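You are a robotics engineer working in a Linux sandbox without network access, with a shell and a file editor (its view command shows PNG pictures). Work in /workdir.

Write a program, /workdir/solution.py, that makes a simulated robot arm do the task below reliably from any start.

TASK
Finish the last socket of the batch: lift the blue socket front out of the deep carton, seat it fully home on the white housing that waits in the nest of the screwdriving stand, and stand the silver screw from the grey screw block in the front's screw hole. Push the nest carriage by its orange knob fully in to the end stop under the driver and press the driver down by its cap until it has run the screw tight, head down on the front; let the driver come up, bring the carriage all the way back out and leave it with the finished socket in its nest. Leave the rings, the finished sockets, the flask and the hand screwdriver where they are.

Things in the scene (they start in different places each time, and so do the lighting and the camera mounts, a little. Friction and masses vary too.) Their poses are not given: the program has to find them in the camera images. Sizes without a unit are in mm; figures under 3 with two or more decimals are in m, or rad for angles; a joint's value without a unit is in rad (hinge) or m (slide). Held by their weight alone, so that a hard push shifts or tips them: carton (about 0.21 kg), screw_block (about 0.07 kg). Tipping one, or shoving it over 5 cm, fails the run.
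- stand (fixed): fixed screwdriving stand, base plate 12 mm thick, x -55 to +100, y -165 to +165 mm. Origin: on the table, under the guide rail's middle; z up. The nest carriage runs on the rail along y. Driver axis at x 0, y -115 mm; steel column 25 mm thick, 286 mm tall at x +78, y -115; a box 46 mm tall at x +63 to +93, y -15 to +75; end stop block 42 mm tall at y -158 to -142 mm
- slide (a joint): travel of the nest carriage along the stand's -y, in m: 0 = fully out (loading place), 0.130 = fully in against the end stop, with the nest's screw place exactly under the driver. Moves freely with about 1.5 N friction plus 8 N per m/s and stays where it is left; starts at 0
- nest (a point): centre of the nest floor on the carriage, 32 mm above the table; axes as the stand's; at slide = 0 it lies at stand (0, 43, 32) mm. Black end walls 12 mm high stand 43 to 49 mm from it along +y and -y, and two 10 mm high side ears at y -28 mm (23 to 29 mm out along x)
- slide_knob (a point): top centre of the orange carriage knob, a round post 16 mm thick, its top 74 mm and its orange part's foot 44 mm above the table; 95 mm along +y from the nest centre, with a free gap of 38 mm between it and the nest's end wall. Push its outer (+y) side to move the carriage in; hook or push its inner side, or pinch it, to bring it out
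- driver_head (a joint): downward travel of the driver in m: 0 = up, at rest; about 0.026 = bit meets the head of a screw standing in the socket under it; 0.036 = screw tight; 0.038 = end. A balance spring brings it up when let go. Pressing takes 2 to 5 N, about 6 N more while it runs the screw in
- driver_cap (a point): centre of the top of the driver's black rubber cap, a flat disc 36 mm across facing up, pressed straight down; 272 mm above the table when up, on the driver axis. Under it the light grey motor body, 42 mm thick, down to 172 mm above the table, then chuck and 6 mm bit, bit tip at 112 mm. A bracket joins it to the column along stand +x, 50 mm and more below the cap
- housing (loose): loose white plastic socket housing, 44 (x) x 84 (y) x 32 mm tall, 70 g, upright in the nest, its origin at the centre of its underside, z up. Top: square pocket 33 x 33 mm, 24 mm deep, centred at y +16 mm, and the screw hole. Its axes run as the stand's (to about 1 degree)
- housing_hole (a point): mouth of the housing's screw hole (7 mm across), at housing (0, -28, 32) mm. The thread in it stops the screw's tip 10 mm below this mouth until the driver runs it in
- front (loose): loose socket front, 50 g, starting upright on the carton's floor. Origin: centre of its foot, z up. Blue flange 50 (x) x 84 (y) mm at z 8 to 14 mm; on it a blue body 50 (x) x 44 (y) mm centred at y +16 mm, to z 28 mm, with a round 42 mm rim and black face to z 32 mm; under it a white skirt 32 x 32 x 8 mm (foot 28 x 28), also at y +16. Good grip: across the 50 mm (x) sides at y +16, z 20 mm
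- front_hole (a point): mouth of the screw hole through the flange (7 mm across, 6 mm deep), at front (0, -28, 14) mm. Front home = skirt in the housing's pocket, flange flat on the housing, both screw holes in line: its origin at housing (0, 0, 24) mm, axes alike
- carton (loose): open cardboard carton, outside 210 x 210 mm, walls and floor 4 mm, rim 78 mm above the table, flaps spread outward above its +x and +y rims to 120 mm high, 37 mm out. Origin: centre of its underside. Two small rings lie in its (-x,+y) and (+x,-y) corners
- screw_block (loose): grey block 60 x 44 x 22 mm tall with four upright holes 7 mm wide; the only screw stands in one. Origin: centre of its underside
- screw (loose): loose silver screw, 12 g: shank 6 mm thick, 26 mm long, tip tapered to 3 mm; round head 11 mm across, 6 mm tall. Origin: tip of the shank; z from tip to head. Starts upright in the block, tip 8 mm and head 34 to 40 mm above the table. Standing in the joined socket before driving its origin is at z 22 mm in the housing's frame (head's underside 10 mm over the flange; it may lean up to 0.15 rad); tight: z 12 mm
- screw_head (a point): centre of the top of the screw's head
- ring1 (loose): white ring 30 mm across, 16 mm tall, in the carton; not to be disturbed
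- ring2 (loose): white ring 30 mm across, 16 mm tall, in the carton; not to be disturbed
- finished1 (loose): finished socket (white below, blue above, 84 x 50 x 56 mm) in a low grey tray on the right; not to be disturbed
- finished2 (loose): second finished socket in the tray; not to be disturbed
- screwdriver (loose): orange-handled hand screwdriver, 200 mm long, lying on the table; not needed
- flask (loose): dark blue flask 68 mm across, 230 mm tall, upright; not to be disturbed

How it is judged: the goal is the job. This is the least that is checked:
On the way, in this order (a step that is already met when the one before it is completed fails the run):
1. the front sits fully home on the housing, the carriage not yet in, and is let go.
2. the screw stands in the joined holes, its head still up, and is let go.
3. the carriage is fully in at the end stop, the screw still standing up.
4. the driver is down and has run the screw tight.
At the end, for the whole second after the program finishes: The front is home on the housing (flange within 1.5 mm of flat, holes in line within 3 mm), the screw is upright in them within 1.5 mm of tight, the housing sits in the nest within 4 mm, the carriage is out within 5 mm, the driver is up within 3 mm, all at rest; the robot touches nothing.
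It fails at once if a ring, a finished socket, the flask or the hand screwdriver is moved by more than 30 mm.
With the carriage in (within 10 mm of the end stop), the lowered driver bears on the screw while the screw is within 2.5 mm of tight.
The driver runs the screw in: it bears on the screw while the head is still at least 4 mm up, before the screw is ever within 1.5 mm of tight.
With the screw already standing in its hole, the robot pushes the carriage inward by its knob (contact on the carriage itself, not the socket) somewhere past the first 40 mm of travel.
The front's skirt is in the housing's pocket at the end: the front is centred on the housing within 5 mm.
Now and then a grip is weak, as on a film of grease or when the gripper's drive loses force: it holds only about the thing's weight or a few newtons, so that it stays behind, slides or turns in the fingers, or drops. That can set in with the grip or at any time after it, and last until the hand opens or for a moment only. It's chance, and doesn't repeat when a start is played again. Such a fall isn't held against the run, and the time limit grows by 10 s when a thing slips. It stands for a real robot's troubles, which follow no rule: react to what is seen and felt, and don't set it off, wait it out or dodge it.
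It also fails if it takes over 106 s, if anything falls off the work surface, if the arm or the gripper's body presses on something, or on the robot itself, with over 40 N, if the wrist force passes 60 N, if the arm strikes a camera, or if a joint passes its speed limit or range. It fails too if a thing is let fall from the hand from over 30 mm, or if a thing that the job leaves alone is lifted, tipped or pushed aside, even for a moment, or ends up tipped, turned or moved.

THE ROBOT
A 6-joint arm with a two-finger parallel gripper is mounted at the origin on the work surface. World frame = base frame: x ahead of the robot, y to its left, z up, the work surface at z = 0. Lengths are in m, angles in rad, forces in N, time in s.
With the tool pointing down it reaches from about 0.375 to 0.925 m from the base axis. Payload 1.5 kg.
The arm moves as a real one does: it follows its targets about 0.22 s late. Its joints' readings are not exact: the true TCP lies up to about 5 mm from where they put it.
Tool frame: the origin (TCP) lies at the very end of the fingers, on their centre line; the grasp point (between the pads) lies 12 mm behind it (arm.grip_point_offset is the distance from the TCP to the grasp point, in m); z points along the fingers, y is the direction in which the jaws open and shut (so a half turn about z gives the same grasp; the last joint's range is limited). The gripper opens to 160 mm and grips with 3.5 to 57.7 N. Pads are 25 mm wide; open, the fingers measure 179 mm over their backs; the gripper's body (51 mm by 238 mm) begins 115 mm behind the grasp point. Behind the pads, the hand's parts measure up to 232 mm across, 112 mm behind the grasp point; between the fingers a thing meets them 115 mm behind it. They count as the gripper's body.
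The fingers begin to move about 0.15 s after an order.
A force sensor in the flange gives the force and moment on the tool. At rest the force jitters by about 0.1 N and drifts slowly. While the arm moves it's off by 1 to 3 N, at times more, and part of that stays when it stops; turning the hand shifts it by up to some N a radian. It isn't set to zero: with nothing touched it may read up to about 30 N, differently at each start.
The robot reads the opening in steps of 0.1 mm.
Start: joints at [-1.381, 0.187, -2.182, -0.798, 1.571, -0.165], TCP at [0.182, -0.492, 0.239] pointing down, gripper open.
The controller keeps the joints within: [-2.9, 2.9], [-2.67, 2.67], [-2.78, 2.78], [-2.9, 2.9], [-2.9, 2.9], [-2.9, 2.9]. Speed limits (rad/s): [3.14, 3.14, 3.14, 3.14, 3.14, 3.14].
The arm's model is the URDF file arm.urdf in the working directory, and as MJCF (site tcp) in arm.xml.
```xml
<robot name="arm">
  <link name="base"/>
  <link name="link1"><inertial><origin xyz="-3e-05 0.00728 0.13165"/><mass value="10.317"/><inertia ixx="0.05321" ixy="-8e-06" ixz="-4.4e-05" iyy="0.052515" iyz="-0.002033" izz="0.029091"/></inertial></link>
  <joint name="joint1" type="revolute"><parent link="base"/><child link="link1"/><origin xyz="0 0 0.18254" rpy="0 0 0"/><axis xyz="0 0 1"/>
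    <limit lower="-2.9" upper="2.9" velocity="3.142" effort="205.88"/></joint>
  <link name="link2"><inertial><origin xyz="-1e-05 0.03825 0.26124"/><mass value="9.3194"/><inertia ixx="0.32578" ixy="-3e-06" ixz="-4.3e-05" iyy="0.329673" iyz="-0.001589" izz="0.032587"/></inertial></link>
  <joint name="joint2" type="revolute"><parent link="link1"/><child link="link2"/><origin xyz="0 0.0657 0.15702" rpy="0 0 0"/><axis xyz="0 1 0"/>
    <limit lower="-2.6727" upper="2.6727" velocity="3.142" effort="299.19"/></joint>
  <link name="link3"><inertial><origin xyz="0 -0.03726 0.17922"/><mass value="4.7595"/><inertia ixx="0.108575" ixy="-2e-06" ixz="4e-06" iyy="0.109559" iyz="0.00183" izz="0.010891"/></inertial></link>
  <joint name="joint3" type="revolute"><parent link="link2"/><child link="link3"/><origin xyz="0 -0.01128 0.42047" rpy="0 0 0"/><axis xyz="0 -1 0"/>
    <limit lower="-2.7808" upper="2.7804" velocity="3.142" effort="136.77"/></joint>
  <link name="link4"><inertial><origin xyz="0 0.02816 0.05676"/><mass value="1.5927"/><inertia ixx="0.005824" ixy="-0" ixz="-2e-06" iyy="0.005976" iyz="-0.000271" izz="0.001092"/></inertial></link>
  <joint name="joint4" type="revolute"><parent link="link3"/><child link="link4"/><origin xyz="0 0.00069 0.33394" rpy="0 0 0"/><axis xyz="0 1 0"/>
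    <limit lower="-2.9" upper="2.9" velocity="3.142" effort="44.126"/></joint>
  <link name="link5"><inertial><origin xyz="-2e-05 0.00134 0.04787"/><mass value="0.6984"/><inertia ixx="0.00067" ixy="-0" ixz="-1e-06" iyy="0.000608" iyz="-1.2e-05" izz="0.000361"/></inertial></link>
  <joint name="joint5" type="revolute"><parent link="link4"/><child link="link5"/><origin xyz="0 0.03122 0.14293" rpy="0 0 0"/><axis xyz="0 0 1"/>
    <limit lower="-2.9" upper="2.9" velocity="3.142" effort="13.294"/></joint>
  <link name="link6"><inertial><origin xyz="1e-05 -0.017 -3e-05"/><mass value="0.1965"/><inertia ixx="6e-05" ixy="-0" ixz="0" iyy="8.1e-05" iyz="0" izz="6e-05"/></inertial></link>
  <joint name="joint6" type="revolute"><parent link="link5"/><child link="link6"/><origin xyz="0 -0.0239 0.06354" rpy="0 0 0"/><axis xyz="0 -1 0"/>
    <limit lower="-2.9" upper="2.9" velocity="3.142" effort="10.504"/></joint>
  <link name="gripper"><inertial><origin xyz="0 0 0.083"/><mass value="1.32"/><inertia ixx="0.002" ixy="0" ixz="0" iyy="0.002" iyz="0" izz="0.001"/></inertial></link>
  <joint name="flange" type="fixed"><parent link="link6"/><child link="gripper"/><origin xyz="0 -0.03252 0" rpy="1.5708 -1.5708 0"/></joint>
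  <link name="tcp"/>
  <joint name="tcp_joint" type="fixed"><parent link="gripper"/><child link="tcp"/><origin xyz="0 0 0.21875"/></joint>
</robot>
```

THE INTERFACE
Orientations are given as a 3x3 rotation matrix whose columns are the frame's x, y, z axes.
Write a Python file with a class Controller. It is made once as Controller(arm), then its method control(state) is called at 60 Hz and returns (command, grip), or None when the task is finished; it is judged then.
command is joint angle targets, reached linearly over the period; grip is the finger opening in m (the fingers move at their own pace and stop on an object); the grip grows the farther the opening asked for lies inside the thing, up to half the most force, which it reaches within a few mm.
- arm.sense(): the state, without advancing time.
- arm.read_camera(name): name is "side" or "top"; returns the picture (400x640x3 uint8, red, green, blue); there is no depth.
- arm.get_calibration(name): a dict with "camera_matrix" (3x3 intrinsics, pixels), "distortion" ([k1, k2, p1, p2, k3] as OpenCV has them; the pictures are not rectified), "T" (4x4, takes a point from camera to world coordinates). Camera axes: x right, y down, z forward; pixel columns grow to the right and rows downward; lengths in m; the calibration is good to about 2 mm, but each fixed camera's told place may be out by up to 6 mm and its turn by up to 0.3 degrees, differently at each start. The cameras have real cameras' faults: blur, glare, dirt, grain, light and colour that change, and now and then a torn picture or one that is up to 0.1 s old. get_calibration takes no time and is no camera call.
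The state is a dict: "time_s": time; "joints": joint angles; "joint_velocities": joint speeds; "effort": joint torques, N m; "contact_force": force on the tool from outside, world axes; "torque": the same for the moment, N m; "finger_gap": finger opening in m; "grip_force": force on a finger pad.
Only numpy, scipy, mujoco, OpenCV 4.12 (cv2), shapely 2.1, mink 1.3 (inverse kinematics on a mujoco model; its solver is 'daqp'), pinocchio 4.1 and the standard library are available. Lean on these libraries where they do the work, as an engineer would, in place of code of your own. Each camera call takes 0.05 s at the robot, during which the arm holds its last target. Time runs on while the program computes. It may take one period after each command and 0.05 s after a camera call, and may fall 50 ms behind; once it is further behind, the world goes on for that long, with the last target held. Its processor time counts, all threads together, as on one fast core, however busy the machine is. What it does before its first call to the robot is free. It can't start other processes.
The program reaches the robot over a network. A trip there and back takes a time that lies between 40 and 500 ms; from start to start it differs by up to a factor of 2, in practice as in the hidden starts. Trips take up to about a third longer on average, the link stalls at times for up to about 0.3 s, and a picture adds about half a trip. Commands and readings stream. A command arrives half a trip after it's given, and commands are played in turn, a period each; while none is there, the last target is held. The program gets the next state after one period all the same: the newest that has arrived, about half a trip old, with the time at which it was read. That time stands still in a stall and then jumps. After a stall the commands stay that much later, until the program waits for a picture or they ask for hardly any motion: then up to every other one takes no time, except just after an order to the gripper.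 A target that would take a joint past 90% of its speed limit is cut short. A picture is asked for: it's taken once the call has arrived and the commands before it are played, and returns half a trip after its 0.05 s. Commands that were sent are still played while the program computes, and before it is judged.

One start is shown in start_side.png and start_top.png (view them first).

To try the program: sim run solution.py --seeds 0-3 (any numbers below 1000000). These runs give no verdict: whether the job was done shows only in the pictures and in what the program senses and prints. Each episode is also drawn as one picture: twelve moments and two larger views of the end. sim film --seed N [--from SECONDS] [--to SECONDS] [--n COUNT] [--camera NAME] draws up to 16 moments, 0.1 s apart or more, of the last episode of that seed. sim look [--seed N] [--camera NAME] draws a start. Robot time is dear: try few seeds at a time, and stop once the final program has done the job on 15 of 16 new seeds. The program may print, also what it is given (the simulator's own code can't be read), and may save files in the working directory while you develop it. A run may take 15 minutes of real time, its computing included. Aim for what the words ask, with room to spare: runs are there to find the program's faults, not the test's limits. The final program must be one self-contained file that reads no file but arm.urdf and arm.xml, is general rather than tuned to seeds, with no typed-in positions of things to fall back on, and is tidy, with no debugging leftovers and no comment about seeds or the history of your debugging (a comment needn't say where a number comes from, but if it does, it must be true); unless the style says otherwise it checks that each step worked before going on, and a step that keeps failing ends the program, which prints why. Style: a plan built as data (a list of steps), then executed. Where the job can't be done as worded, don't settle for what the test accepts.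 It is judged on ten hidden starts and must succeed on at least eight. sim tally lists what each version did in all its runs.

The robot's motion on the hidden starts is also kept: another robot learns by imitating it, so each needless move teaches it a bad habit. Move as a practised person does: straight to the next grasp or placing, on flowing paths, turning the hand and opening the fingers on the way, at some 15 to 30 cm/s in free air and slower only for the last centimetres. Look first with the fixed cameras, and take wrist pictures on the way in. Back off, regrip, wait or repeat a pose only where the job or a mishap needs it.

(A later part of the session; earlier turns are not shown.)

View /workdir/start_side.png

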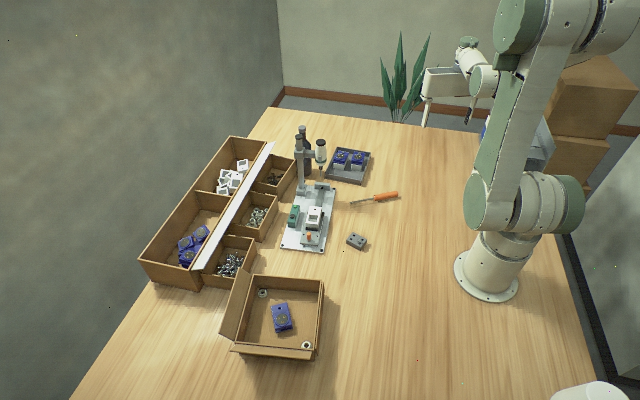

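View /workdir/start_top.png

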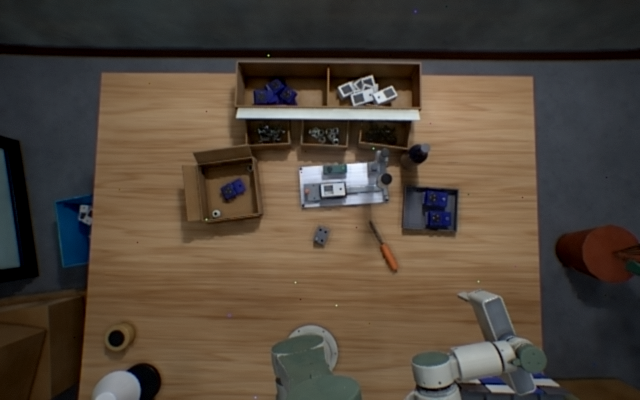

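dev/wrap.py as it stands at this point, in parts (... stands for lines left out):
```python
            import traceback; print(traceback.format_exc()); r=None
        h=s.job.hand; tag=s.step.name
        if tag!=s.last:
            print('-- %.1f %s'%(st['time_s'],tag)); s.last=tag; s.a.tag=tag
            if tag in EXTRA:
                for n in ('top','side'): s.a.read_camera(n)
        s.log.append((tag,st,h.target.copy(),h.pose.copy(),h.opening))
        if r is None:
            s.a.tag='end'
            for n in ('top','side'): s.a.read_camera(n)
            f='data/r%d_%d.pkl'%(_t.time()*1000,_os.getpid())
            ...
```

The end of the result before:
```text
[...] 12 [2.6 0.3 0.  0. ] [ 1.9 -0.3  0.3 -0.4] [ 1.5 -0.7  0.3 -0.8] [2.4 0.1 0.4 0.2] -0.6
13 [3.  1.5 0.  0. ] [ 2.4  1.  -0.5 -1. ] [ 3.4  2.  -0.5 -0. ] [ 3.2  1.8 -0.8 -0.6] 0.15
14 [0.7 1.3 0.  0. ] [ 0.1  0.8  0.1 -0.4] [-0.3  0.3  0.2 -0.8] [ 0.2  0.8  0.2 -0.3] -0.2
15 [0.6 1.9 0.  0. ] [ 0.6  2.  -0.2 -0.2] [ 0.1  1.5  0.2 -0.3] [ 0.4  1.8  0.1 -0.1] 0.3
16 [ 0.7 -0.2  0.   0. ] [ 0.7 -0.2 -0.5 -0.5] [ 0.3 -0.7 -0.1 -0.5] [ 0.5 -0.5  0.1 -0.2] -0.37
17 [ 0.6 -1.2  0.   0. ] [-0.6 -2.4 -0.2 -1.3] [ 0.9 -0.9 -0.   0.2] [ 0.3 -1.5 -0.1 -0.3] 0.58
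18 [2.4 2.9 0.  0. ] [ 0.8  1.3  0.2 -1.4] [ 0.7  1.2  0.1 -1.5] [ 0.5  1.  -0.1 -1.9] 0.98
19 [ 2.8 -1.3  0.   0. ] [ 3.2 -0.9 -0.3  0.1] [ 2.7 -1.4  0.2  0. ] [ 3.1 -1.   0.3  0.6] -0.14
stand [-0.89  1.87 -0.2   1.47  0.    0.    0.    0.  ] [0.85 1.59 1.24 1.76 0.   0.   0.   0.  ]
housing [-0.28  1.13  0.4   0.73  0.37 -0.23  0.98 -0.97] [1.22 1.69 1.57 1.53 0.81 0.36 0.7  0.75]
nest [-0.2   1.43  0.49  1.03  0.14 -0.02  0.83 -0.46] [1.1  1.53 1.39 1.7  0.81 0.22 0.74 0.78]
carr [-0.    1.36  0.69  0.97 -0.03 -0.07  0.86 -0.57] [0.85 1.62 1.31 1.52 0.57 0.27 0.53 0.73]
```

```bash
cd /workdir; python - <<'E'
s=open('solution.py').read()
def rep(a,b,n=1):
    global s
    assert a in s,a
    s=s.replace(a,b)
def between(a,b,new):
    global s
    i=s.index(a); j=s.index(b,i) if b else len(s); s=s[:i]+new+s[j:]
rep("def wrap(",'''def raised(pose, z):
    return pose + (0, 0, z * MM, 0, 0)


def wrap(''')
rep("NEST_Y, HOLE_Y, KNOB_Y, DRIVER_Y = 43, 15, 138, -115","POCKET_Y, HOLE_Y, KNOB_Y, DRIVER_Y = 59, 15, 138, -115")
rep("CARTON_FLOOR = 4\n","CARTON_FLOOR = 4\nFLOORS = (0, CARTON_FLOOR, 12, 32, SEATED_Z, HOUSING_TOP)  # heights at which the front can stand\n")
between("NEST_PARTS = [","STAND_PARTS",'''HOUSING_PARTS = [
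    Part('housing', rect(-22, 22, 1, 85), 32, HOUSING_TOP, WHITE, .05),
    Part('pocket', rect(-16.5, 16.5, 42.5, 75.5), HOUSING_TOP, HOUSING_TOP, STEEL, .3),
    Part('thread', disc(0, HOLE_Y, 7), HOUSING_TOP, HOUSING_TOP, GREY, .05),
]
BEHIND_HOUSING = [
    Part('box', rect(63, 93, -15, 75), 12, 46, GREEN, .3),
    Part('carriage', rect(-32, 32, -8, 150), 22, 32, GREY, .2),
    Part('wall', rect(-24, 24, -6, 0), 32, 44, BLACK, .05),
    Part('wall', rect(23, 29, 3, 27), 32, 42, BLACK, .05),
]
BEFORE_HOUSING = [
    Part('wall', rect(-29, -23, 3, 27), 32, 42, BLACK, .05),
    Part('wall', rect(-24, 24, 86, 92), 32, 44, BLACK, .05),
    Part('knob', disc(0, KNOB_Y, 16), 44, 74, ORANGE, .1),
]
NEST_PARTS = BEHIND_HOUSING + HOUSING_PARTS + BEFORE_HOUSING
''')
between("FRONT_PARTS = [","BLOCK_PARTS",'''# The front's frame has its origin under the middle of the skirt.
FRONT_PARTS = [
    Part('blue', rect(-25, 25, -58, 26), 8, 14, BLUE, .15),
    Part('hole', disc(0, HOLE_Y - POCKET_Y, 7), 14, 14, BLACK, .05),
    Part('blue', rect(-25, 25, -22, 22), 14, 28, BLUE, .15),
    Part('blue', disc(0, 0, 42), 28, 32, BLUE, .15),
    Part('face', disc(0, 0, 33), 32, 32, (60, 60, 60), .2),
    *[Part('pin', disc(x, y, 5), 32, 32, (170, 150, 100), .2) for x, y in ((-8, -4), (8, -4), (0, 9))],
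]
''')
rep("(STAND_PARTS, FRONT_PARTS, BLOCK_PARTS))\n","(STAND_PARTS, FRONT_PARTS, BLOCK_PARTS))\nHOUSING = Shape((1, BEHIND_HOUSING), (0, HOUSING_PARTS), (1, BEFORE_HOUSING))\n")
rep('''FLAT = [(0, 0), (0, 1), (0, 3)]  # (body, pose entry): body 0 may slide and turn on the table''','''# What a fit may change, as (body, pose entry).
SLIDE, SLIDE_SECOND, TURN, TILT = [(0, 0), (0, 1)], [(1, 0), (1, 1)], [(0, 3)], [(0, 4)]''')
rep("free=FLAT","free=SLIDE + TURN")
between("        flat = place(np.array","    return max(found",'''        flat = place(np.array([0, 0, 0, yaw, 0]), shape.points)[:, :2] / cell
        origin = np.int32(np.ceil(15 * MM / cell - flat.min(0)))
        w, h = origin + np.int32(np.ceil(15 * MM / cell + flat.max(0))) + 1
        patches = shape.paint((4 * h, 4 * w), (flat + origin) * 4 + 1.5, shape.normals[:, 2] > 0)
        template = contrast(blur(cv2.resize(shape.colours[patches], (w, h), interpolation=cv2.INTER_AREA), 0.5))
        _, score, _, (i, j) = cv2.minMaxLoc(cv2.matchTemplate(plan, template, cv2.TM_CCOEFF_NORMED))
        found.append((score, np.array([xs[i + origin[0]], ys[j + origin[1]], z * MM, yaw, 0])))
''')
rep("(z + 19) * MM","(z + 18) * MM")
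rep('''    def sample(self''','''    def slid(self, pose, z):
        """The pose moved along the line of sight to a height of z mm."""
        sight = pose[:3] - self.centre
        return np.r_[self.centre + sight * (z * MM - self.centre[2]) / sight[2], pose[3:]]

    def sample(self''')
between("def blend(","# ------------------------------------------------------------------------------------"+"---- motion",'''def midway(first, second):
    difference = second - first
    difference[3] = wrap(difference[3])
    return first + difference / 2


class Eyes:
    """Both fixed cameras. Their told places are corrected as things of known place are seen."""

    def __init__(self, arm):
        self.cameras = self.top, self.side = Camera(arm, 'top'), Camera(arm, 'side')
        self.pictures = {}

    def look(self):
        self.pictures = {camera: camera.read() for camera in self.cameras}

    def fit(self, shape, camera, poses, **options):
        return Fit(shape, camera, self.pictures[camera], poses, **options)

    def sight(self, name, shape, heights, cell, yaws=ALL_YAWS):
        """A thing's pose in the top and in the side picture, at the height where they agree best."""
        size = np.linalg.norm(shape.points[:, :2], axis=1).max() * MM
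        score, pose = search(shape, self.top, self.pictures[self.top], heights[0], cell, yaws=yaws)
        top = self.fit(shape, self.top, pose).refine().poses[0]
        area = around(top, size + 0.045 + np.ptp(heights) * MM)
        side_score, pose = search(shape, self.side, self.pictures[self.side], heights[0], 0.004, area, [top[3]])
        side = self.fit(shape, self.side, pose).refine().poses[0]
        top, side = min(((self.top.slid(top, z), self.side.slid(side, z)) for z in heights),
                        key=lambda pair: np.linalg.norm(offset(*pair)))
        print(name, score, side_score, offset(top, side), top[2])
        if min(score, side_score) < 0.6 or np.linalg.norm(offset(top, side)) > 28 or abs(wrap(top[3] - side[3])) > 0.2:
            raise Setback(f'the {name} is not seen clearly by both cameras')
        return top, side

    def find_stand(self):
        """The stand's pose, placed by the housing. From here on both cameras agree about it."""
        rough = self.sight('stand', STAND, [0], 0.010)
        sightings = [self.fit(HOUSING, camera, [pose, pose]).refine(SLIDE).poses[0]
                     for camera, pose in zip(self.cameras, rough)]
        stand = midway(*sightings)
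        for camera, pose in zip(self.cameras, sightings):
            camera.centre += shifted(stand, y=43)[:3] - shifted(pose, y=43)[:3]
        return stand

    def find_front(self, heights):
        front = midway(*self.sight('front', FRONT, heights, 0.007))
        front[3] = wrap(front[3])
        return front

    def find_screw(self):
        """The position of the screw's tip in the block."""
        top, side = self.sight('screw block', BLOCK, [0], 0.006, ALL_YAWS[:len(ALL_YAWS) // 2])
        top, hole = filled_hole(self.top, self.pictures[self.top], top)
        shape = Shape((0, BLOCK_PARTS + screw_parts(*hole, SCREW_TIP_Z, 22)))
        top = self.fit(shape, self.top, top, colour_weight=0.5).refine().poses[0]
        side = self.fit(shape, self.side, side).refine().poses[0]
        return place(midway(top, side), (*hole, SCREW_TIP_Z))

    def front_in_fingers(self, expected, hand, gap, stand):
        """The poses of the front and of the hand over the nest, from a new side picture.

        One camera cannot tell height from distance, so both keep the heights that are expected.
        """
        picture = self.side.read()
        shape = Shape((2, NEST_PARTS), (1, finger_parts(1, gap)), (0, FRONT_PARTS), (1, finger_parts(-1, gap)))
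        _, rough = search(FRONT, self.side, picture, expected[2] / MM, 0.003, around(expected, 0.1), [expected[3]])
        start = np.array([rough, hand + np.r_[(rough - expected)[:2], 0, 0, 0], stand])
        fit, trials = Fit(shape, self.side, picture, start), []
        for nearer, pitch in ((-4, 0.0), (3, 0.25)):
            fit.poses = np.array([shifted(rough, y=nearer) + (0, 0, 0, 0, pitch), *start[1:]])
            fit.refine(SLIDE + TILT + SLIDE_SECOND, rounds=10)
            trials.append((fit.cost, fit.poses))
        fit.poses = min(trials, key=lambda trial: trial[0])[1]
        print('   pitch', np.degrees(fit.poses[0, 4]), [t[0] for t in trials])
        if abs(fit.poses[0, 4]) < 0.06:
            fit.poses[0, 4] = 0
            fit.refine(SLIDE + SLIDE_SECOND)
        return fit.explain()


''')
# hand
rep('''        self.forces = deque(maxlen=10)
''','''        self.forces = deque(maxlen=10)
        self.half_turns = 0
''')
rep("goal, J = rotation(self.target) @ HAND_TO_TOOL,","goal, J = rotation(self.target) @ HAND_TO_TOOL * ((-1) ** self.half_turns, (-1) ** self.half_turns, 1),")
rep('''    def force(self''','''    def prepare_for(self, yaw):
        """Picks the way round of the jaws that keeps the last joint in range from `yaw` to zero."""
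        half_turns = int(yaw < LEAST_YAW)
        self.target[3] -= np.pi * (half_turns - self.half_turns)
        self.half_turns = half_turns

    def force(self''')
rep("LAG = 0.5 ","LEAST_YAW = -0.85\nLAG = 0.5 ")
between("        free, done, give_up","    def grip(",'''        free, done, give_up = self.force(6), 0.0, np.inf
        self.felt = []
        while True:
            reached = (self.pose - start)[:3] @ along / MM
            if reached < -0.5:
                free = self.force(6)
            resistance = (free - self.force()) @ along
            self.felt.append((reached, resistance))
            if resistance > force:
                self.target = start + (goal - start) * reached / length
                return True
            if reached > length - 0.2 or self.state['time_s'] > give_up:
                return False
            step = min(length - done, np.clip((max(reached, 0) + lead - done) * 0.25, 0, lead * DT / LAG))
            if step > 0.005:
                give_up = self.state['time_s'] + 2 * LAG
            done += step
            self.target = start + (goal - start) * done / length
            yield

''')
between("    def grip(",None,'''    def grip(self, width):
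        """Closes on a thing so many mm wide. Returns whether it is held firmly."""
        self.opening = (width - 8) * MM
        yield from self.wait(lambda: self.state['grip_force'] > FIRM_GRIP or self.gap < width - 4, 1.5)
        return self.holds(width) and self.state['grip_force'] > FIRM_GRIP

    def holds(self, width):
        return abs(self.gap - width) < 3

    def release(self, opening):
        """Opens to so many mm, holding still for as long as the fingers take to let go."""
        self.opening = opening * MM
        for _ in range(round(0.25 / DT)):
            yield


# ------------------------------------------------------------------------------------------- job

FRONT_WIDTH, HEAD_WIDTH = 50, 11
FRONT_GRIP = (0, -3, 8)   # the TCP in the front's frame, near its centre of mass
SCREW_GRIP = 22           # the TCP's height over the screw's tip
CARRY_Z = 100             # a height that clears the carton's rim, the knob and the socket
HOVER_Z = HOUSING_TOP + 15
KNOB_TOUCH = 20.5         # from the knob's axis to the TCP when the fingers' edge touches the knob
KNOB_Z = 54
HOLE_SEARCH = [(0, 0), (0, 3), (0, -3), (0, -6), (0, 6), (2.5, 1.5), (2.5, -1.5), (-2.5, -1.5), (-2.5, 1.5)]


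class Job:
    """The steps. Poses are kept in the arm's own coordinates, as well as these are known."""

    def __init__(self, arm):
        self.hand, self.eyes = Hand(), Eyes(arm)

    def on_stand(self, y, z):
        return shifted(self.stand, 0, y, z)

    def up_to(self, z):
        """The way straight up to a height, or none if the hand is there already."""
        return [Way(at_height(self.hand.target, z))] if self.hand.target[2] < (z - 5) * MM else []

    def stand_aside(self):
        """Takes the arm back to where it started, out of the cameras' way, and looks."""
        self.hand.prepare_for(0)
        yield from self.hand.move(*self.up_to(190), Way(self.home))
        yield from self.hand.settle(20)
        self.eyes.look()

    def survey(self):
        self.home = self.hand.target.copy()
        self.eyes = Eyes(self.eyes.top.arm)
        self.eyes.look()
        self.stand = self.eyes.find_stand()
        self.front = self.front_start = self.eyes.find_front([CARTON_FLOOR])
        self.screw = self.eyes.find_screw()
        yield from ()

    def pick_front(self):
        hand = self.hand
        grasp = shifted(self.front, *FRONT_GRIP)
        hand.prepare_for(grasp[3])
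        hand.opening = 84 * MM
        over = at_height(grasp, max(grasp[2] / MM + 40, min(170, hand.target[2] / MM)))
        yield from hand.move(Way(over, rounding=0.08), Way(raised(grasp, 25)), Way(grasp, 0.1))
        yield from hand.settle(10)
        if not (yield from hand.grip(FRONT_WIDTH)):
            raise Setback('the fingers did not close firmly on the front')

    def carry_front(self):
        hand = self.hand
        hover = shifted(self.on_stand(POCKET_Y, HOVER_Z), *FRONT_GRIP)
        height = CARRY_Z + FRONT_GRIP[2]
        yield from hand.move(Way(at_height(hand.target, height)), Way(at_height(hover, height), rounding=0.025),
                             Way(hover, 0.1), abort=lambda: not hand.holds(FRONT_WIDTH))
        yield from hand.wait(lambda: hand.lag() < 1 or not hand.holds(FRONT_WIDTH), 2)
        if not hand.holds(FRONT_WIDTH):
            raise Setback('the front slipped out of the fingers')

    def sight_held_front(self, z):
        """The held front's pose. Seeing the hand also ties the cameras to the arm's coordinates."""
        hand = self.hand
        expected = np.r_[at_height(shifted(hand.target, y=-FRONT_GRIP[1]), z)[:4], 0]
        fit = self.eyes.front_in_fingers(expected, hand.target, hand.gap, self.stand)
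        front, fingers = fit.poses[:2]
        print('   held', fit.match, offset(self.on_stand(POCKET_Y, z), front), offset(fingers, front))
        if fit.match < 0.7 or abs(front[4]) > 0.3:
            raise Setback('the front has turned in the fingers')
        error = np.r_[(place(hand.target, (0, *offset(fingers, front)[1:])) - front[:3])[:2], 0]
        for position in (self.stand, self.screw, self.front_start, front, self.eyes.top.centre, self.eyes.side.centre):
            position[:3] += error
        print('   error', error / MM)
        return front

    def seat_front(self):
        hand = self.hand
        front = self.sight_held_front(HOVER_Z)
        # A front that has slid down in the fingers looks nearer to the side camera.
        clearance = np.clip(3 + offset(hand.target, front)[1] + FRONT_GRIP[1], 3, 13)
        aims = [0, -2.5, 2.5]
        for _ in range(5):
            self.socket = self.on_stand(POCKET_Y + aims[0], SEATED_Z)
            seat = shifted(self.socket, *offset(front, hand.target))
            seat[4] = hand.target[4] - front[4]
            start = raised(seat, HOUSING_TOP - SEATED_Z + clearance)
            if front[2] > (HOUSING_TOP + 1) * MM:
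                yield from hand.move(Way(raised(start, 2), GENTLE, 0.004), Way(start, GENTLE))
            else:
                yield from hand.move(Way(raised(hand.target, 4), GENTLE, 0.002), Way(start, GENTLE))
            yield from hand.press(raised(seat, -0.6), lead=4, force=5)
            height = (hand.pose - seat)[2] / MM
            print('   seat', height)
            if not hand.holds(FRONT_WIDTH):
                raise Setback('the front slipped out of the fingers')
            if height < 6:
                return
            yield from hand.settle(1)
            front, clearance = self.sight_held_front(HOUSING_TOP), 3
            if abs(offset(self.socket, front)[1]) < 2 and not front[4]:
                aims.append(aims.pop(0))
        raise Setback('the skirt does not find the pocket')

    def leave_front(self):
        hand = self.hand
        yield from hand.release(64)
        fit = self.eyes.front_in_fingers(self.socket, hand.target, 64, self.stand)
        print('   left', fit.match, offset(self.socket, fit.poses[0]))
        if fit.match < 0.7 or np.linalg.norm(offset(self.socket, fit.poses[0])) > 3.5 or abs(fit.poses[0, 4]) > 0.09:
            raise Setback('the front does not sit flat on the housing')

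    def put_front_down(self):
        """If the front is still in the hand, stands it on the carton's floor and lets go."""
        hand = self.hand
        if hand.holds(FRONT_WIDTH) and hand.pose[2] > HOUSING_TOP * MM:
            floor = shifted(self.front_start, *FRONT_GRIP)
            yield from hand.move(*self.up_to(150), Way(at_height(floor, 150)), Way(raised(floor, 50)),
                                 abort=lambda: not hand.holds(FRONT_WIDTH))
            if hand.holds(FRONT_WIDTH):
                yield from hand.press(floor, lead=5, force=18)
        yield from hand.release(84)

    def find_front_again(self):
        yield from self.hand.move(*self.up_to(190))
        yield from self.hand.settle(10)
        self.eyes.look()
        try:
            self.front = self.eyes.find_front(FLOORS)
        except Setback:
            yield from self.stand_aside()
            self.front = self.eyes.find_front(FLOORS)

    def pick_screw(self):
        hand = self.hand
        grasp = raised(np.r_[self.screw, self.stand[3:]], SCREW_GRIP)
        if np.linalg.norm(offset(grasp, hand.target)[:2]) > 10:
            ways = [*self.up_to(CARRY_Z + 15), Way(at_height(grasp, CARRY_Z + 15), rounding=0.06), Way(raised(grasp, 20))]
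        else:
            ways = []
        yield from hand.move(*ways, Way(grasp, 0.08), then_open=(0.3, 30))
        yield from hand.settle(6)
        if not (yield from hand.grip(HEAD_WIDTH)):
            raise Setback('the fingers did not close firmly on the screw')

    def carry_screw(self):
        hand = self.hand
        over = self.on_hole(0, 0, FLANGE_TOP + 5)
        height = CARRY_Z + SCREW_GRIP
        yield from hand.move(Way(raised(hand.target, 16), 0.1), Way(at_height(hand.target, height), rounding=0.05),
                             Way(at_height(over, height), rounding=0.018), Way(over, GENTLE),
                             abort=lambda: not hand.holds(HEAD_WIDTH))
        if not hand.holds(HEAD_WIDTH):
            raise Setback('the screw slipped out of the fingers')

    def on_hole(self, x, y, z):
        """The hand's pose with the held screw's tip at height z, and x, y off the socket's hole."""
        return raised(at_height(shifted(self.socket, x, y + HOLE_Y - POCKET_Y), z), SCREW_GRIP)

    def stand_screw(self):
        hand = self.hand
        for x, y in HOLE_SEARCH:
            if x or y:
                lifted = raised(hand.target, 3)
                yield from hand.move(Way(lifted, GENTLE, 0.001), Way(at_height(self.on_hole(x, y, 0), lifted[2] / MM), GENTLE))
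            stopped = yield from hand.press(self.on_hole(x, y, THREAD_Z - 2.5), lead=3.5, force=3)
            tip_z = hand.pose[2] / MM - SCREW_GRIP
            print('   screw', x, y, stopped, tip_z)
            if not hand.holds(HEAD_WIDTH):
                raise Setback('the screw slipped out of the fingers')
            if not stopped:
                raise Setback('the screw was not felt to reach the thread')
            if tip_z < FLANGE_TOP - 8:
                yield from hand.release(26)
                return
        raise Setback('the screw does not find the hole')

    def find_screw_again(self):
        yield from self.hand.release(30)
        yield from self.stand_aside()
        self.screw = self.eyes.find_screw()

    def push_in(self):
        hand = self.hand
        touch = self.on_stand(KNOB_Y + KNOB_TOUCH, KNOB_Z)
        behind, stop = shifted(touch, y=13), shifted(touch, y=-TRAVEL)
        yield from hand.move(Way(at_height(hand.target, CARRY_Z + 8), rounding=0.012),
                             Way(at_height(behind, CARRY_Z), rounding=0.02), Way(behind, rounding=0.008),
                             Way(shifted(touch, y=-8), 0.04), Way(shifted(stop, y=3), 0.12), then_open=(0.15, 0))
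        stopped = yield from hand.press(shifted(stop, y=-14), lead=6, force=5)
        print('   stop', stopped, offset(stop, hand.pose))
        if not stopped:
            raise Setback('the end stop was not felt')
        self.knob_in = shifted(at_height(hand.target, KNOB_Z), y=-KNOB_TOUCH)

    def drive(self):
        hand = self.hand
        self.cap = cap = shifted(at_height(self.knob_in, CAP_Z), y=DRIVER_Y - KNOB_Y + TRAVEL)
        clear = shifted(hand.target, y=6, z=6)
        yield from hand.move(Way(clear, 0.1, 0.005), Way(at_height(clear, CAP_Z + 35), rounding=0.06),
                             Way(raised(cap, 30), rounding=0.025), Way(raised(cap, 4), 0.1),
                             Way(raised(cap, 4 - BIT_MEETS), 0.04))
        stopped = yield from hand.press(raised(cap, -SCREW_TIGHT - 8), lead=4, force=13)
        travel, resistance = np.array(hand.felt).T
        running = resistance[(travel > travel[-1] - 7) & (travel < travel[-1] - 2)]
        print('   drive', stopped, offset(cap, hand.pose), np.median(running))

    def pull_out(self):
        hand = self.hand
        touch = shifted(self.knob_in, y=-KNOB_TOUCH)
        gap, out = shifted(self.knob_in, y=-27), shifted(touch, y=TRAVEL)
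        yield from hand.move(Way(raised(self.cap, 2), 0.1), Way(raised(self.cap, 28), rounding=0.02),
                             Way(at_height(gap, CAP_Z + 28), rounding=0.04), Way(at_height(gap, CARRY_Z)),
                             Way(gap, 0.12, 0.004), Way(shifted(touch, y=6), 0.04), Way(shifted(out, y=-1), 0.12))
        stopped = yield from hand.press(shifted(out, y=7), lead=6, force=4)
        print('   out', stopped, offset(out, hand.pose))

    def withdraw(self):
        hand = self.hand
        clear = shifted(hand.target, y=-4, z=4)
        yield from hand.move(Way(clear, GENTLE, 0.003), Way(at_height(clear, 130)))
        yield from hand.settle(3)


# A step, what follows it, and where to take up the plan if it fails.
Step = namedtuple('Step', 'name action on_success on_setback')
PLAN = [
    Step('survey', Job.survey, 'pick front', 'survey'),
    Step('pick front', Job.pick_front, 'carry front', 'put front down'),
    Step('carry front', Job.carry_front, 'seat front', 'put front down'),
    Step('seat front', Job.seat_front, 'leave front', 'put front down'),
    Step('leave front', Job.leave_front, 'pick screw', 'find front'),
    Step('pick screw', Job.pick_screw, 'carry screw', 'find screw'),
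    Step('carry screw', Job.carry_screw, 'stand screw', 'find screw'),
    Step('stand screw', Job.stand_screw, 'push in', 'find screw'),
    Step('push in', Job.push_in, 'drive', 'push in'),
    Step('drive', Job.drive, 'pull out', 'push in'),
    Step('pull out', Job.pull_out, 'withdraw', None),
    Step('withdraw', Job.withdraw, None, None),
    # After a mishap only:
    Step('put front down', Job.put_front_down, 'find front', None),
    Step('find front', Job.find_front_again, 'pick front', None),
    Step('find screw', Job.find_screw_again, 'pick screw', None),
]
MOST_SETBACKS = 3


class Controller:
    def __init__(self, arm):
        self.job = Job(arm)
        self.periods = self.execute(PLAN)

    def execute(self, plan):
        steps, setbacks = {step.name: step for step in plan}, Counter()
        self.step = plan[0]
        while True:
            try:
                yield from self.step.action(self.job)
                following = self.step.on_success
            except Setback as setback:
                setbacks[self.step.name] += 1
                following = self.step.on_setback if setbacks[self.step.name] < MOST_SETBACKS else None
                print(f'{"Setback" if following else "Giving up"} at "{self.step.name}": {setback}')
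            if not following:
                return
            self.step = steps[following]

    def control(self, state):
        self.job.hand.update(state)
        if next(self.periods, 'finished') == 'finished':
            return None
        return self.job.hand.command()
''')
rep("import deque, namedtuple","import Counter, deque, namedtuple")
rep("LEAST_YAW = -0.85\n","LEAST_YAW = -0.85\nFIRM_GRIP = 20  # N\n")
open('solution.py','w').write(s)
E
sed -i "s/print('-- %.1f %s'%(st\['time_s'\],tag));/s.tl=getattr(s,'tl','')+' %s %.1f,'%(tag,st['time_s']);/; s/s.a.tag='end'/s.a.tag='end'; print(s.tl)/" dev/wrap.py
dev/go.sh 10-21 | grep -v -e drawn
```

```text
seed 10: ran (44.38 s, 2.0 s of it while the program computed)
  peaks (forces smoothed over 0.04 s; joint_speed as a share of its limit): {'wrist_N': 8.0, 'joint_speed': 0.24}
  printed:
    stand 0.7994783520698547 0.8113164901733398 [-4.044 11.311  0.   ] 0.0
    front 0.905824601650238 0.9149033427238464 [-2.158 -1.545  0.   ] 0.0040000000000000036
    screw block 0.9384174942970276 0.8806816339492798 [0.248 1.04  0.   ] 0.0
       pitch 13.759116461051647 [np.float32(411.09436), np.float32(447.883)]
       held 0.57141626 [ 3.387 43.925  0.   ] [ 4.113 -9.96  -8.   ]
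    Setback at "seat front": the front has turned in the fingers
    front 0.9087947607040405 0.9222391843795776 [-1.96  -1.789  0.   ] 0.0040000000000000036
       pitch 15.987168475367914 [np.float32(375.8473), np.float32(453.13467)]
       held 0.61025584 [ 0.155 42.317  0.   ] [-1.738 -6.593 -8.   ]
    Setback at "seat front": the front has turned in the fingers
    front 0.9093590974807739 0.9226361513137817 [-1.814 -1.695  0.   ] 0.0040000000000000036
       pitch 13.855104325339306 [np.float32(392.32343), np.float32(451.61102)]
       held 0.586238 [ 1.502 42.717  0.   ] [  1.893 -10.834  -8.   ]
    Giving up at "seat front": the front has turned in the fingers
     pick front 0.0, carry front 6.6, put front down 9.6, find front 19.1, pick front 20.4, carry front 22.9, put front down 25.8, find front 35.2, pick front 36.5, carry front 39.0, seat front 42.0,
seed 11: ran (46.25 s, 1.82 s of it while the program computed)
  peaks (forces smoothed over 0.04 s; joint_speed as a share of its limit): {'wrist_N': 7.69, 'joint_speed': 0.39}
  printed:
    stand 0.7615812420845032 0.8026601672172546 [14.447  2.534  0.   ] 0.0
    front 0.9141970872879028 0.928158700466156 [-0.09  -1.085  0.   ] 0.0040000000000000036
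    screw block 0.8365517258644104 0.8957613706588745 [-4.619 -2.689  0.   ] 0.0
       pitch -0.31127596783706446 [np.float32(112.92135), np.float32(113.01664)]
       held 0.82994473 [0.157 0.011 0.   ] [-0.297  5.106 -8.   ]
       error [0.144 2.096 0.   ]
       seat 0.7927192551532292
       pitch 0.41796192606716726 [np.float32(113.44146), np.float32(123.44202)]
       left 0.8292059 [ 0.832 -1.037  0.   ]
       screw 0 0 False 51.69134699140564
    Setback at "stand screw": the screw was not felt to reach the thread
    screw block 0.8476307392120361 0.9181788563728333 [-1.2   -0.719  0.   ] 0.0
    Setback at "pick screw": the fingers did not close firmly on the screw
    screw block 0.7958364486694336 0.9187003970146179 [-1.806 -0.582  0.   ] 0.0
    Setback at "pick screw": the fingers did not close firmly on the screw
    screw block 0.7773556113243103 0.9122521877288818 [-1.415 -0.213  0.   ] 0.0
    Giving up at "pick screw": the fingers did not close firmly on the screw
     pick front 0.0, carry front 6.4, seat front 9.1, leave front 11.9, pick screw 12.1, carry screw 15.0, stand screw 16.8, find screw 20.8, pick screw 24.3, find screw 28.5, pick screw 32.1, find screw 36.4, pick screw 40.0,
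seed 12: ran (44.98 s, 1.72 s of it while the program computed)
  peaks (forces smoothed over 0.04 s; joint_speed as a share of its limit): {'wrist_N': 5.79, 'joint_speed': 0.27}
  printed:
    stand 0.800086498260498 0.6988542079925537 [2.527 0.003 0.   ] 0.0
    front 0.9035058617591858 0.8960482478141785 [-4.276  0.288  0.   ] 0.0040000000000000036
    screw block 0.9153891205787659 0.8004835247993469 [ 2.909 -0.428  0.   ] 0.0
       pitch 15.712960462059266 [np.float32(314.4808), np.float32(321.37372)]
       held 0.6268153 [10.471 43.167  0.   ] [ 3.756  7.071 -8.   ]
    Setback at "seat front": the front has turned in the fingers
    front 0.8730638027191162 0.8913640379905701 [-3.46  -2.225  0.   ] 0.0
       pitch 12.38208015486533 [np.float32(308.26266), np.float32(306.71613)]
       held 0.62486684 [12.944 47.362  0.   ] [ 6.757 13.078 -8.   ]
    Setback at "seat front": the front has turned in the fingers
    front 0.8742261528968811 0.894605278968811 [-3.605 -1.863  0.   ] 0.0
       pitch 6.847284815427 [np.float32(308.7865), np.float32(308.79346)]
       held 0.6101071 [13.82 51.    0.  ] [ 7.377 16.195 -8.   ]
    Giving up at "seat front": the front has turned in the fingers
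     pick front 0.0, carry front 6.6, put front down 9.4, find front 18.7, pick front 20.0, carry front 22.8, put front down 25.5, find front 35.4, pick front 36.9, carry front 39.7, seat front 42.5,
seed 13: ran (47.27 s, 1.43 s of it while the program computed)
  peaks (forces smoothed over 0.04 s; joint_speed as a share of its limit): {'wrist_N': 31.34, 'joint_speed': 0.32}
  printed:
    stand 0.8136358261108398 0.8051308989524841 [-8.847 -1.853  0.   ] 0.0
    front 0.8800316452980042 0.922785222530365 [-0.716 -0.905  0.   ] 0.0040000000000000036
    screw block 0.9086717367172241 0.884902834892273 [1.486 2.01  0.   ] 0.0
       pitch -0.5653462168735905 [np.float32(74.64723), np.float32(74.13846)]
       held 0.9308476 [ 0.35  -0.452  0.   ] [-1.694  5.705 -8.   ]
       error [-0.128  3.173  0.   ]
       seat -0.37413865845772887
       pitch 0.5968259544086936 [np.float32(66.81478), np.float32(98.33172)]
       left 0.93388134 [ 0.304 -0.696  0.   ]
    Setback at "carry screw": the screw slipped out of the fingers
    screw block 0.9199647307395935 0.8799658417701721 [1.018 2.428 0.   ] 0.0
       screw 0 0 True 54.0654017577842
       stop True [-0.263 -4.016 -0.206]
       drive True [  0.675   0.242 -34.644] 7.74640429819102
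       out True [-0.348  1.479 -0.271]
     pick front 0.0, carry front 6.2, seat front 9.1, leave front 12.6, pick screw 12.9, carry screw 15.9, find screw 16.7, pick screw 20.2, carry screw 24.8, stand screw 26.7, push in 30.8, drive 34.8, pull out 40.0, withdraw 44.4,
seed 14: ran (38.97 s, 1.22 s of it while the program computed)
  peaks (forces smoothed over 0.04 s; joint_speed as a share of its limit): {'wrist_N': 30.08, 'joint_speed': 0.32}
  printed:
    stand 0.8055099248886108 0.7608789801597595 [ 4.499 -4.474  0.   ] 0.0
    front 0.9096143245697021 0.8807815909385681 [ 1.642 -0.546  0.   ] 0.0040000000000000036
    screw block 0.9230907559394836 0.8894606232643127 [-2.583  0.391  0.   ] 0.0
       pitch -0.2904831471790769 [np.float32(82.51432), np.float32(82.48615)]
       held 0.8233105 [ 1.151 -0.828  0.   ] [-0.161  5.253 -8.   ]
       error [-1.497  2.929  0.   ]
       seat 0.6678893068745584
       pitch -0.42850996968270966 [np.float32(88.908356), np.float32(113.20749)]
       left 0.8022464 [ 1.188 -0.895  0.   ]
       screw 0 0 True 53.846295883317865
       stop True [ 0.188 -4.456 -0.109]
       drive True [  0.759   0.367 -34.471] 6.94757525367634
       out True [-0.628  1.17  -0.357]
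     pick front 0.0, carry front 6.4, seat front 9.3, leave front 12.3, pick screw 12.6, carry screw 15.6, stand screw 17.4, push in 21.9, drive 26.0, pull out 31.5, withdraw 35.9,
seed 15: ran (36.93 s, 1.33 s of it while the program computed)
  peaks (forces smoothed over 0.04 s; joint_speed as a share of its limit): {'wrist_N': 33.91, 'joint_speed': 0.33}
  printed:
    stand 0.7602789998054504 0.6878549456596375 [-5.463  1.389  0.   ] 0.0
    front 0.9289893507957458 0.9057932496070862 [ 0.398 -2.457  0.   ] 0.0040000000000000036
    screw block 0.9179916381835938 0.8394404053688049 [-2.17   0.524  0.   ] 0.0
       pitch 1.2659120767860943 [np.float32(88.255554), np.float32(88.51601)]
       held 0.82212305 [-2.58  -0.208  0.   ] [-0.572 -0.78  -8.   ]
       error [ 2.078 -3.885  0.   ]
       seat 0.8076785648494511
       pitch 1.037149421907102 [np.float32(92.50998), np.float32(99.88711)]
       left 0.8496604 [ 0.518 -0.69   0.   ]
       screw 0 0 True 54.25250401628209
       stop True [-0.319  1.373 -0.271]
       drive True [  0.638   0.428 -34.877] 6.255490565908377
       out True [-0.721  1.193 -0.574]
     pick front 0.0, carry front 6.4, seat front 9.5, leave front 12.1, pick screw 12.4, carry screw 15.2, stand screw 17.1, push in 20.7, drive 24.3, pull out 29.6, withdraw 33.9,
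seed 16: ran (37.56 s, 1.05 s of it while the program computed)
  peaks (forces smoothed over 0.04 s; joint_speed as a share of its limit): {'wrist_N': 30.23, 'joint_speed': 0.35}
  printed:
    stand 0.8184903264045715 0.713209867477417 [9.332 0.003 0.   ] 0.0
    front 0.9163438081741333 0.9149537086486816 [-0.911  0.872  0.   ] 0.0040000000000000036
    screw block 0.9063090085983276 0.8377098441123962 [0.658 0.295 0.   ] 0.0
       pitch 1.6880828674931994 [np.float32(115.911865), np.float32(115.97197)]
       held 0.8140805 [ 1.808 -0.65   0.   ] [-1.518 12.94  -8.   ]
       error [-1.279 10.666  0.   ]
       seat 0.8358427311819794
       pitch 1.3976195972873575 [np.float32(72.38653), np.float32(80.36591)]
       left 0.85970867 [ 1.223 -0.722  0.   ]
       screw 0 0 True 54.1335357211032
       stop True [ 0.059 -3.362 -0.089]
       drive True [  0.653   0.059 -34.692] 6.767526447874642
       out True [-0.248  1.627 -0.047]
     pick front 0.0, carry front 6.0, seat front 9.0, leave front 12.7, pick screw 13.0, carry screw 15.8, stand screw 17.6, push in 21.3, drive 25.3, pull out 30.3, withdraw 34.6,
seed 17: ran (38.05 s, 1.17 s of it while the program computed)
  peaks (forces smoothed over 0.04 s; joint_speed as a share of its limit): {'wrist_N': 31.69, 'joint_speed': 0.31}
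  printed:
    stand 0.857133686542511 0.7566439509391785 [ 5.792 -8.857  0.   ] 0.0
    front 0.8980367183685303 0.9278106689453125 [-2.431  1.73   0.   ] 0.0040000000000000036
    screw block 0.9238787889480591 0.8796230554580688 [-1.685  0.498  0.   ] 0.0
       pitch 0.02344916913391833 [np.float32(132.96382), np.float32(156.96011)]
       held 0.95133287 [-2.699 -0.07   0.   ] [ 0.845  2.241 -8.   ]
       error [ 2.668 -0.802  0.   ]
       seat 0.7265530100629414
       pitch 0.6031245155531717 [np.float32(109.58039), np.float32(129.0824)]
       left 0.94566673 [ 1.222 -0.654  0.   ]
       screw 0 0 True 53.64599576369379
       stop True [-0.184  1.019 -0.244]
       drive True [  0.656   0.19  -34.761] 6.874399212734571
       out True [-0.567  1.239 -0.099]
     pick front 0.0, carry front 6.3, seat front 9.3, leave front 11.9, pick screw 12.2, carry screw 15.3, stand screw 17.3, push in 21.4, drive 25.0, pull out 30.6, withdraw 35.0,
seed 18: ran (49.2 s, 1.93 s of it while the program computed)
  peaks (forces smoothed over 0.04 s; joint_speed as a share of its limit): {'wrist_N': 18.15, 'joint_speed': 0.3}
  printed:
    stand 0.8048993349075317 0.8017482161521912 [-3.932  7.69   0.   ] 0.0
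    front 0.9173384308815002 0.906575083732605 [-1.387 -1.894  0.   ] 0.0040000000000000036
    screw block 0.9336504936218262 0.8763200640678406 [ 1.443 -0.496  0.   ] 0.0
       pitch 4.031271919495599 [np.float32(358.1784), np.float32(366.02344)]
       held 0.6428945 [ 2.229 53.081  0.   ] [-5.011 21.508 -8.   ]
    Setback at "seat front": the front has turned in the fingers
    front 0.916858434677124 0.8993999361991882 [-1.346 -2.258  0.   ] 0.0040000000000000036
       pitch 10.21445109634836 [np.float32(338.6825), np.float32(373.26154)]
       held 0.7078918 [ 6.6   47.467  0.   ] [-0.23  15.884 -8.   ]
       error [-10.962 -33.457   0.   ]
       seat 8.11348841334461
       pitch 11.308791334907529 [np.float32(342.7518), np.float32(341.885)]
       held 0.51964194 [-0.765  2.725  0.   ] [ 11.097  -9.513 -12.692]
    Setback at "seat front": the front has turned in the fingers
    front 0.9041191935539246 0.9052218198776245 [-1.171 -1.856  0.   ] 0.0040000000000000036
       pitch -0.8753124985357514 [np.float32(300.96857), np.float32(301.26404)]
       held 0.6456746 [-9.585  1.229  0.   ] [-0.24  -6.272 -8.   ]
    Giving up at "seat front": the front has turned in the fingers
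     pick front 0.0, carry front 6.7, put front down 9.6, find front 19.2, pick front 20.6, carry front 23.4, seat front 26.3, put front down 30.2, find front 39.7, pick front 41.0, carry front 44.0, seat front 46.6,
seed 19: ran (37.03 s, 1.16 s of it while the program computed)
  peaks (forces smoothed over 0.04 s; joint_speed as a share of its limit): {'wrist_N': 32.94, 'joint_speed': 0.32}
  printed:
    stand 0.8371316194534302 0.7747416496276855 [ 3.841 -4.879  0.   ] 0.0
    front 0.9101590514183044 0.8966488838195801 [0.911 0.7   0.   ] 0.0040000000000000036
    screw block 0.9181028604507446 0.7839698791503906 [-0.148  0.728  0.   ] 0.0
       pitch 1.453671362345028 [np.float32(72.6983), np.float32(72.61447)]
       held 0.9055908 [5.749 2.409 0.   ] [ 2.051 -0.798 -8.   ]
       error [-6.51  -5.404  0.   ]
       seat 0.791442340936338
       pitch 2.8950791541432395 [np.float32(59.574516), np.float32(65.2435)]
       left 0.93033606 [ 1.095 -0.75   0.   ]
       screw 0 0 True 54.28319855840628
       stop True [0.05  3.336 0.066]
       drive True [  0.639   0.068 -34.883] 6.72248158584943
       out True [-0.03   1.68  -0.055]
     pick front 0.0, carry front 6.4, seat front 9.2, leave front 11.7, pick screw 11.9, carry screw 14.9, stand screw 16.7, push in 21.1, drive 24.6, pull out 29.9, withdraw 34.2,
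seed 20: ran (38.27 s, 1.05 s of it while the program computed)
  peaks (forces smoothed over 0.04 s; joint_speed as a share of its limit): {'wrist_N': 33.55, 'joint_speed': 0.32}
  printed:
    stand 0.836839497089386 0.7293850183486938 [5.519 2.504 0.   ] 0.0
    front 0.9215171337127686 0.911116361618042 [0.231 0.376 0.   ] 0.0040000000000000036
    screw block 0.9387537240982056 0.8971751928329468 [0.208 0.076 0.   ] 0.0
       pitch 0.41228456122733986 [np.float32(122.279106), np.float32(122.53839)]
       held 0.8671241 [2.184 1.026 0.   ] [-0.872 10.778 -8.   ]
       error [-2.248  6.731  0.   ]
       seat 0.8006644901252802
       pitch 0.08527204759838156 [np.float32(91.63301), np.float32(124.055115)]
       left 0.89026064 [ 1.201 -1.011  0.   ]
       screw 0 0 True 54.019946061929105
       stop True [-0.101 -1.074 -0.181]
       drive True [  0.684   0.383 -34.657] 6.133212616535907
       out True [-0.175  1.622  0.021]
     pick front 0.0, carry front 6.2, seat front 9.1, leave front 12.5, pick screw 12.8, carry screw 15.6, stand screw 17.5, push in 21.2, drive 25.2, pull out 30.6, withdraw 35.1,
seed 21: ran (42.16 s, 1.51 s of it while the program computed)
  peaks (forces smoothed over 0.04 s; joint_speed as a share of its limit): {'wrist_N': 25.83, 'joint_speed': 0.24}
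  printed:
    stand 0.7852014303207397 0.7512062191963196 [-12.889  -2.802   0.   ] 0.0
    front 0.9209233522415161 0.895709216594696 [-1.891 -3.172  0.   ] 0.0040000000000000036
    screw block 0.8977189660072327 0.8608323931694031 [1.325 1.121 0.   ] 0.0
       pitch 18.055857846509188 [np.float32(467.12006), np.float32(502.25256)]
       held 0.58644384 [-0.255 42.689  0.   ] [-2.679  7.899 -8.   ]
    Setback at "seat front": the front has turned in the fingers
    front 0.8998914361000061 0.9032683372497559 [-2.068  2.18   0.   ] 0.01200000000000001
       pitch 7.452995390647195 [np.float32(466.2744), np.float32(474.80017)]
       held 0.5829576 [ 0.267 38.579  0.   ] [ 4.029 -7.392 -8.   ]
    Setback at "seat front": the front has turned in the fingers
    front 0.9024649262428284 0.8933520913124084 [-1.741  2.19   0.   ] 0.01200000000000001
       pitch 10.414777278411687 [np.float32(456.69696), np.float32(472.7556)]
       held 0.5947189 [ 0.277 41.074  0.   ] [-0.443  1.031 -8.   ]
    Giving up at "seat front": the front has turned in the fingers
     pick front 0.0, carry front 6.0, put front down 8.9, find front 18.2, pick front 19.5, carry front 22.1, put front down 25.0, find front 33.0, pick front 34.3, carry front 37.0, seat front 39.7,
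12 run
```

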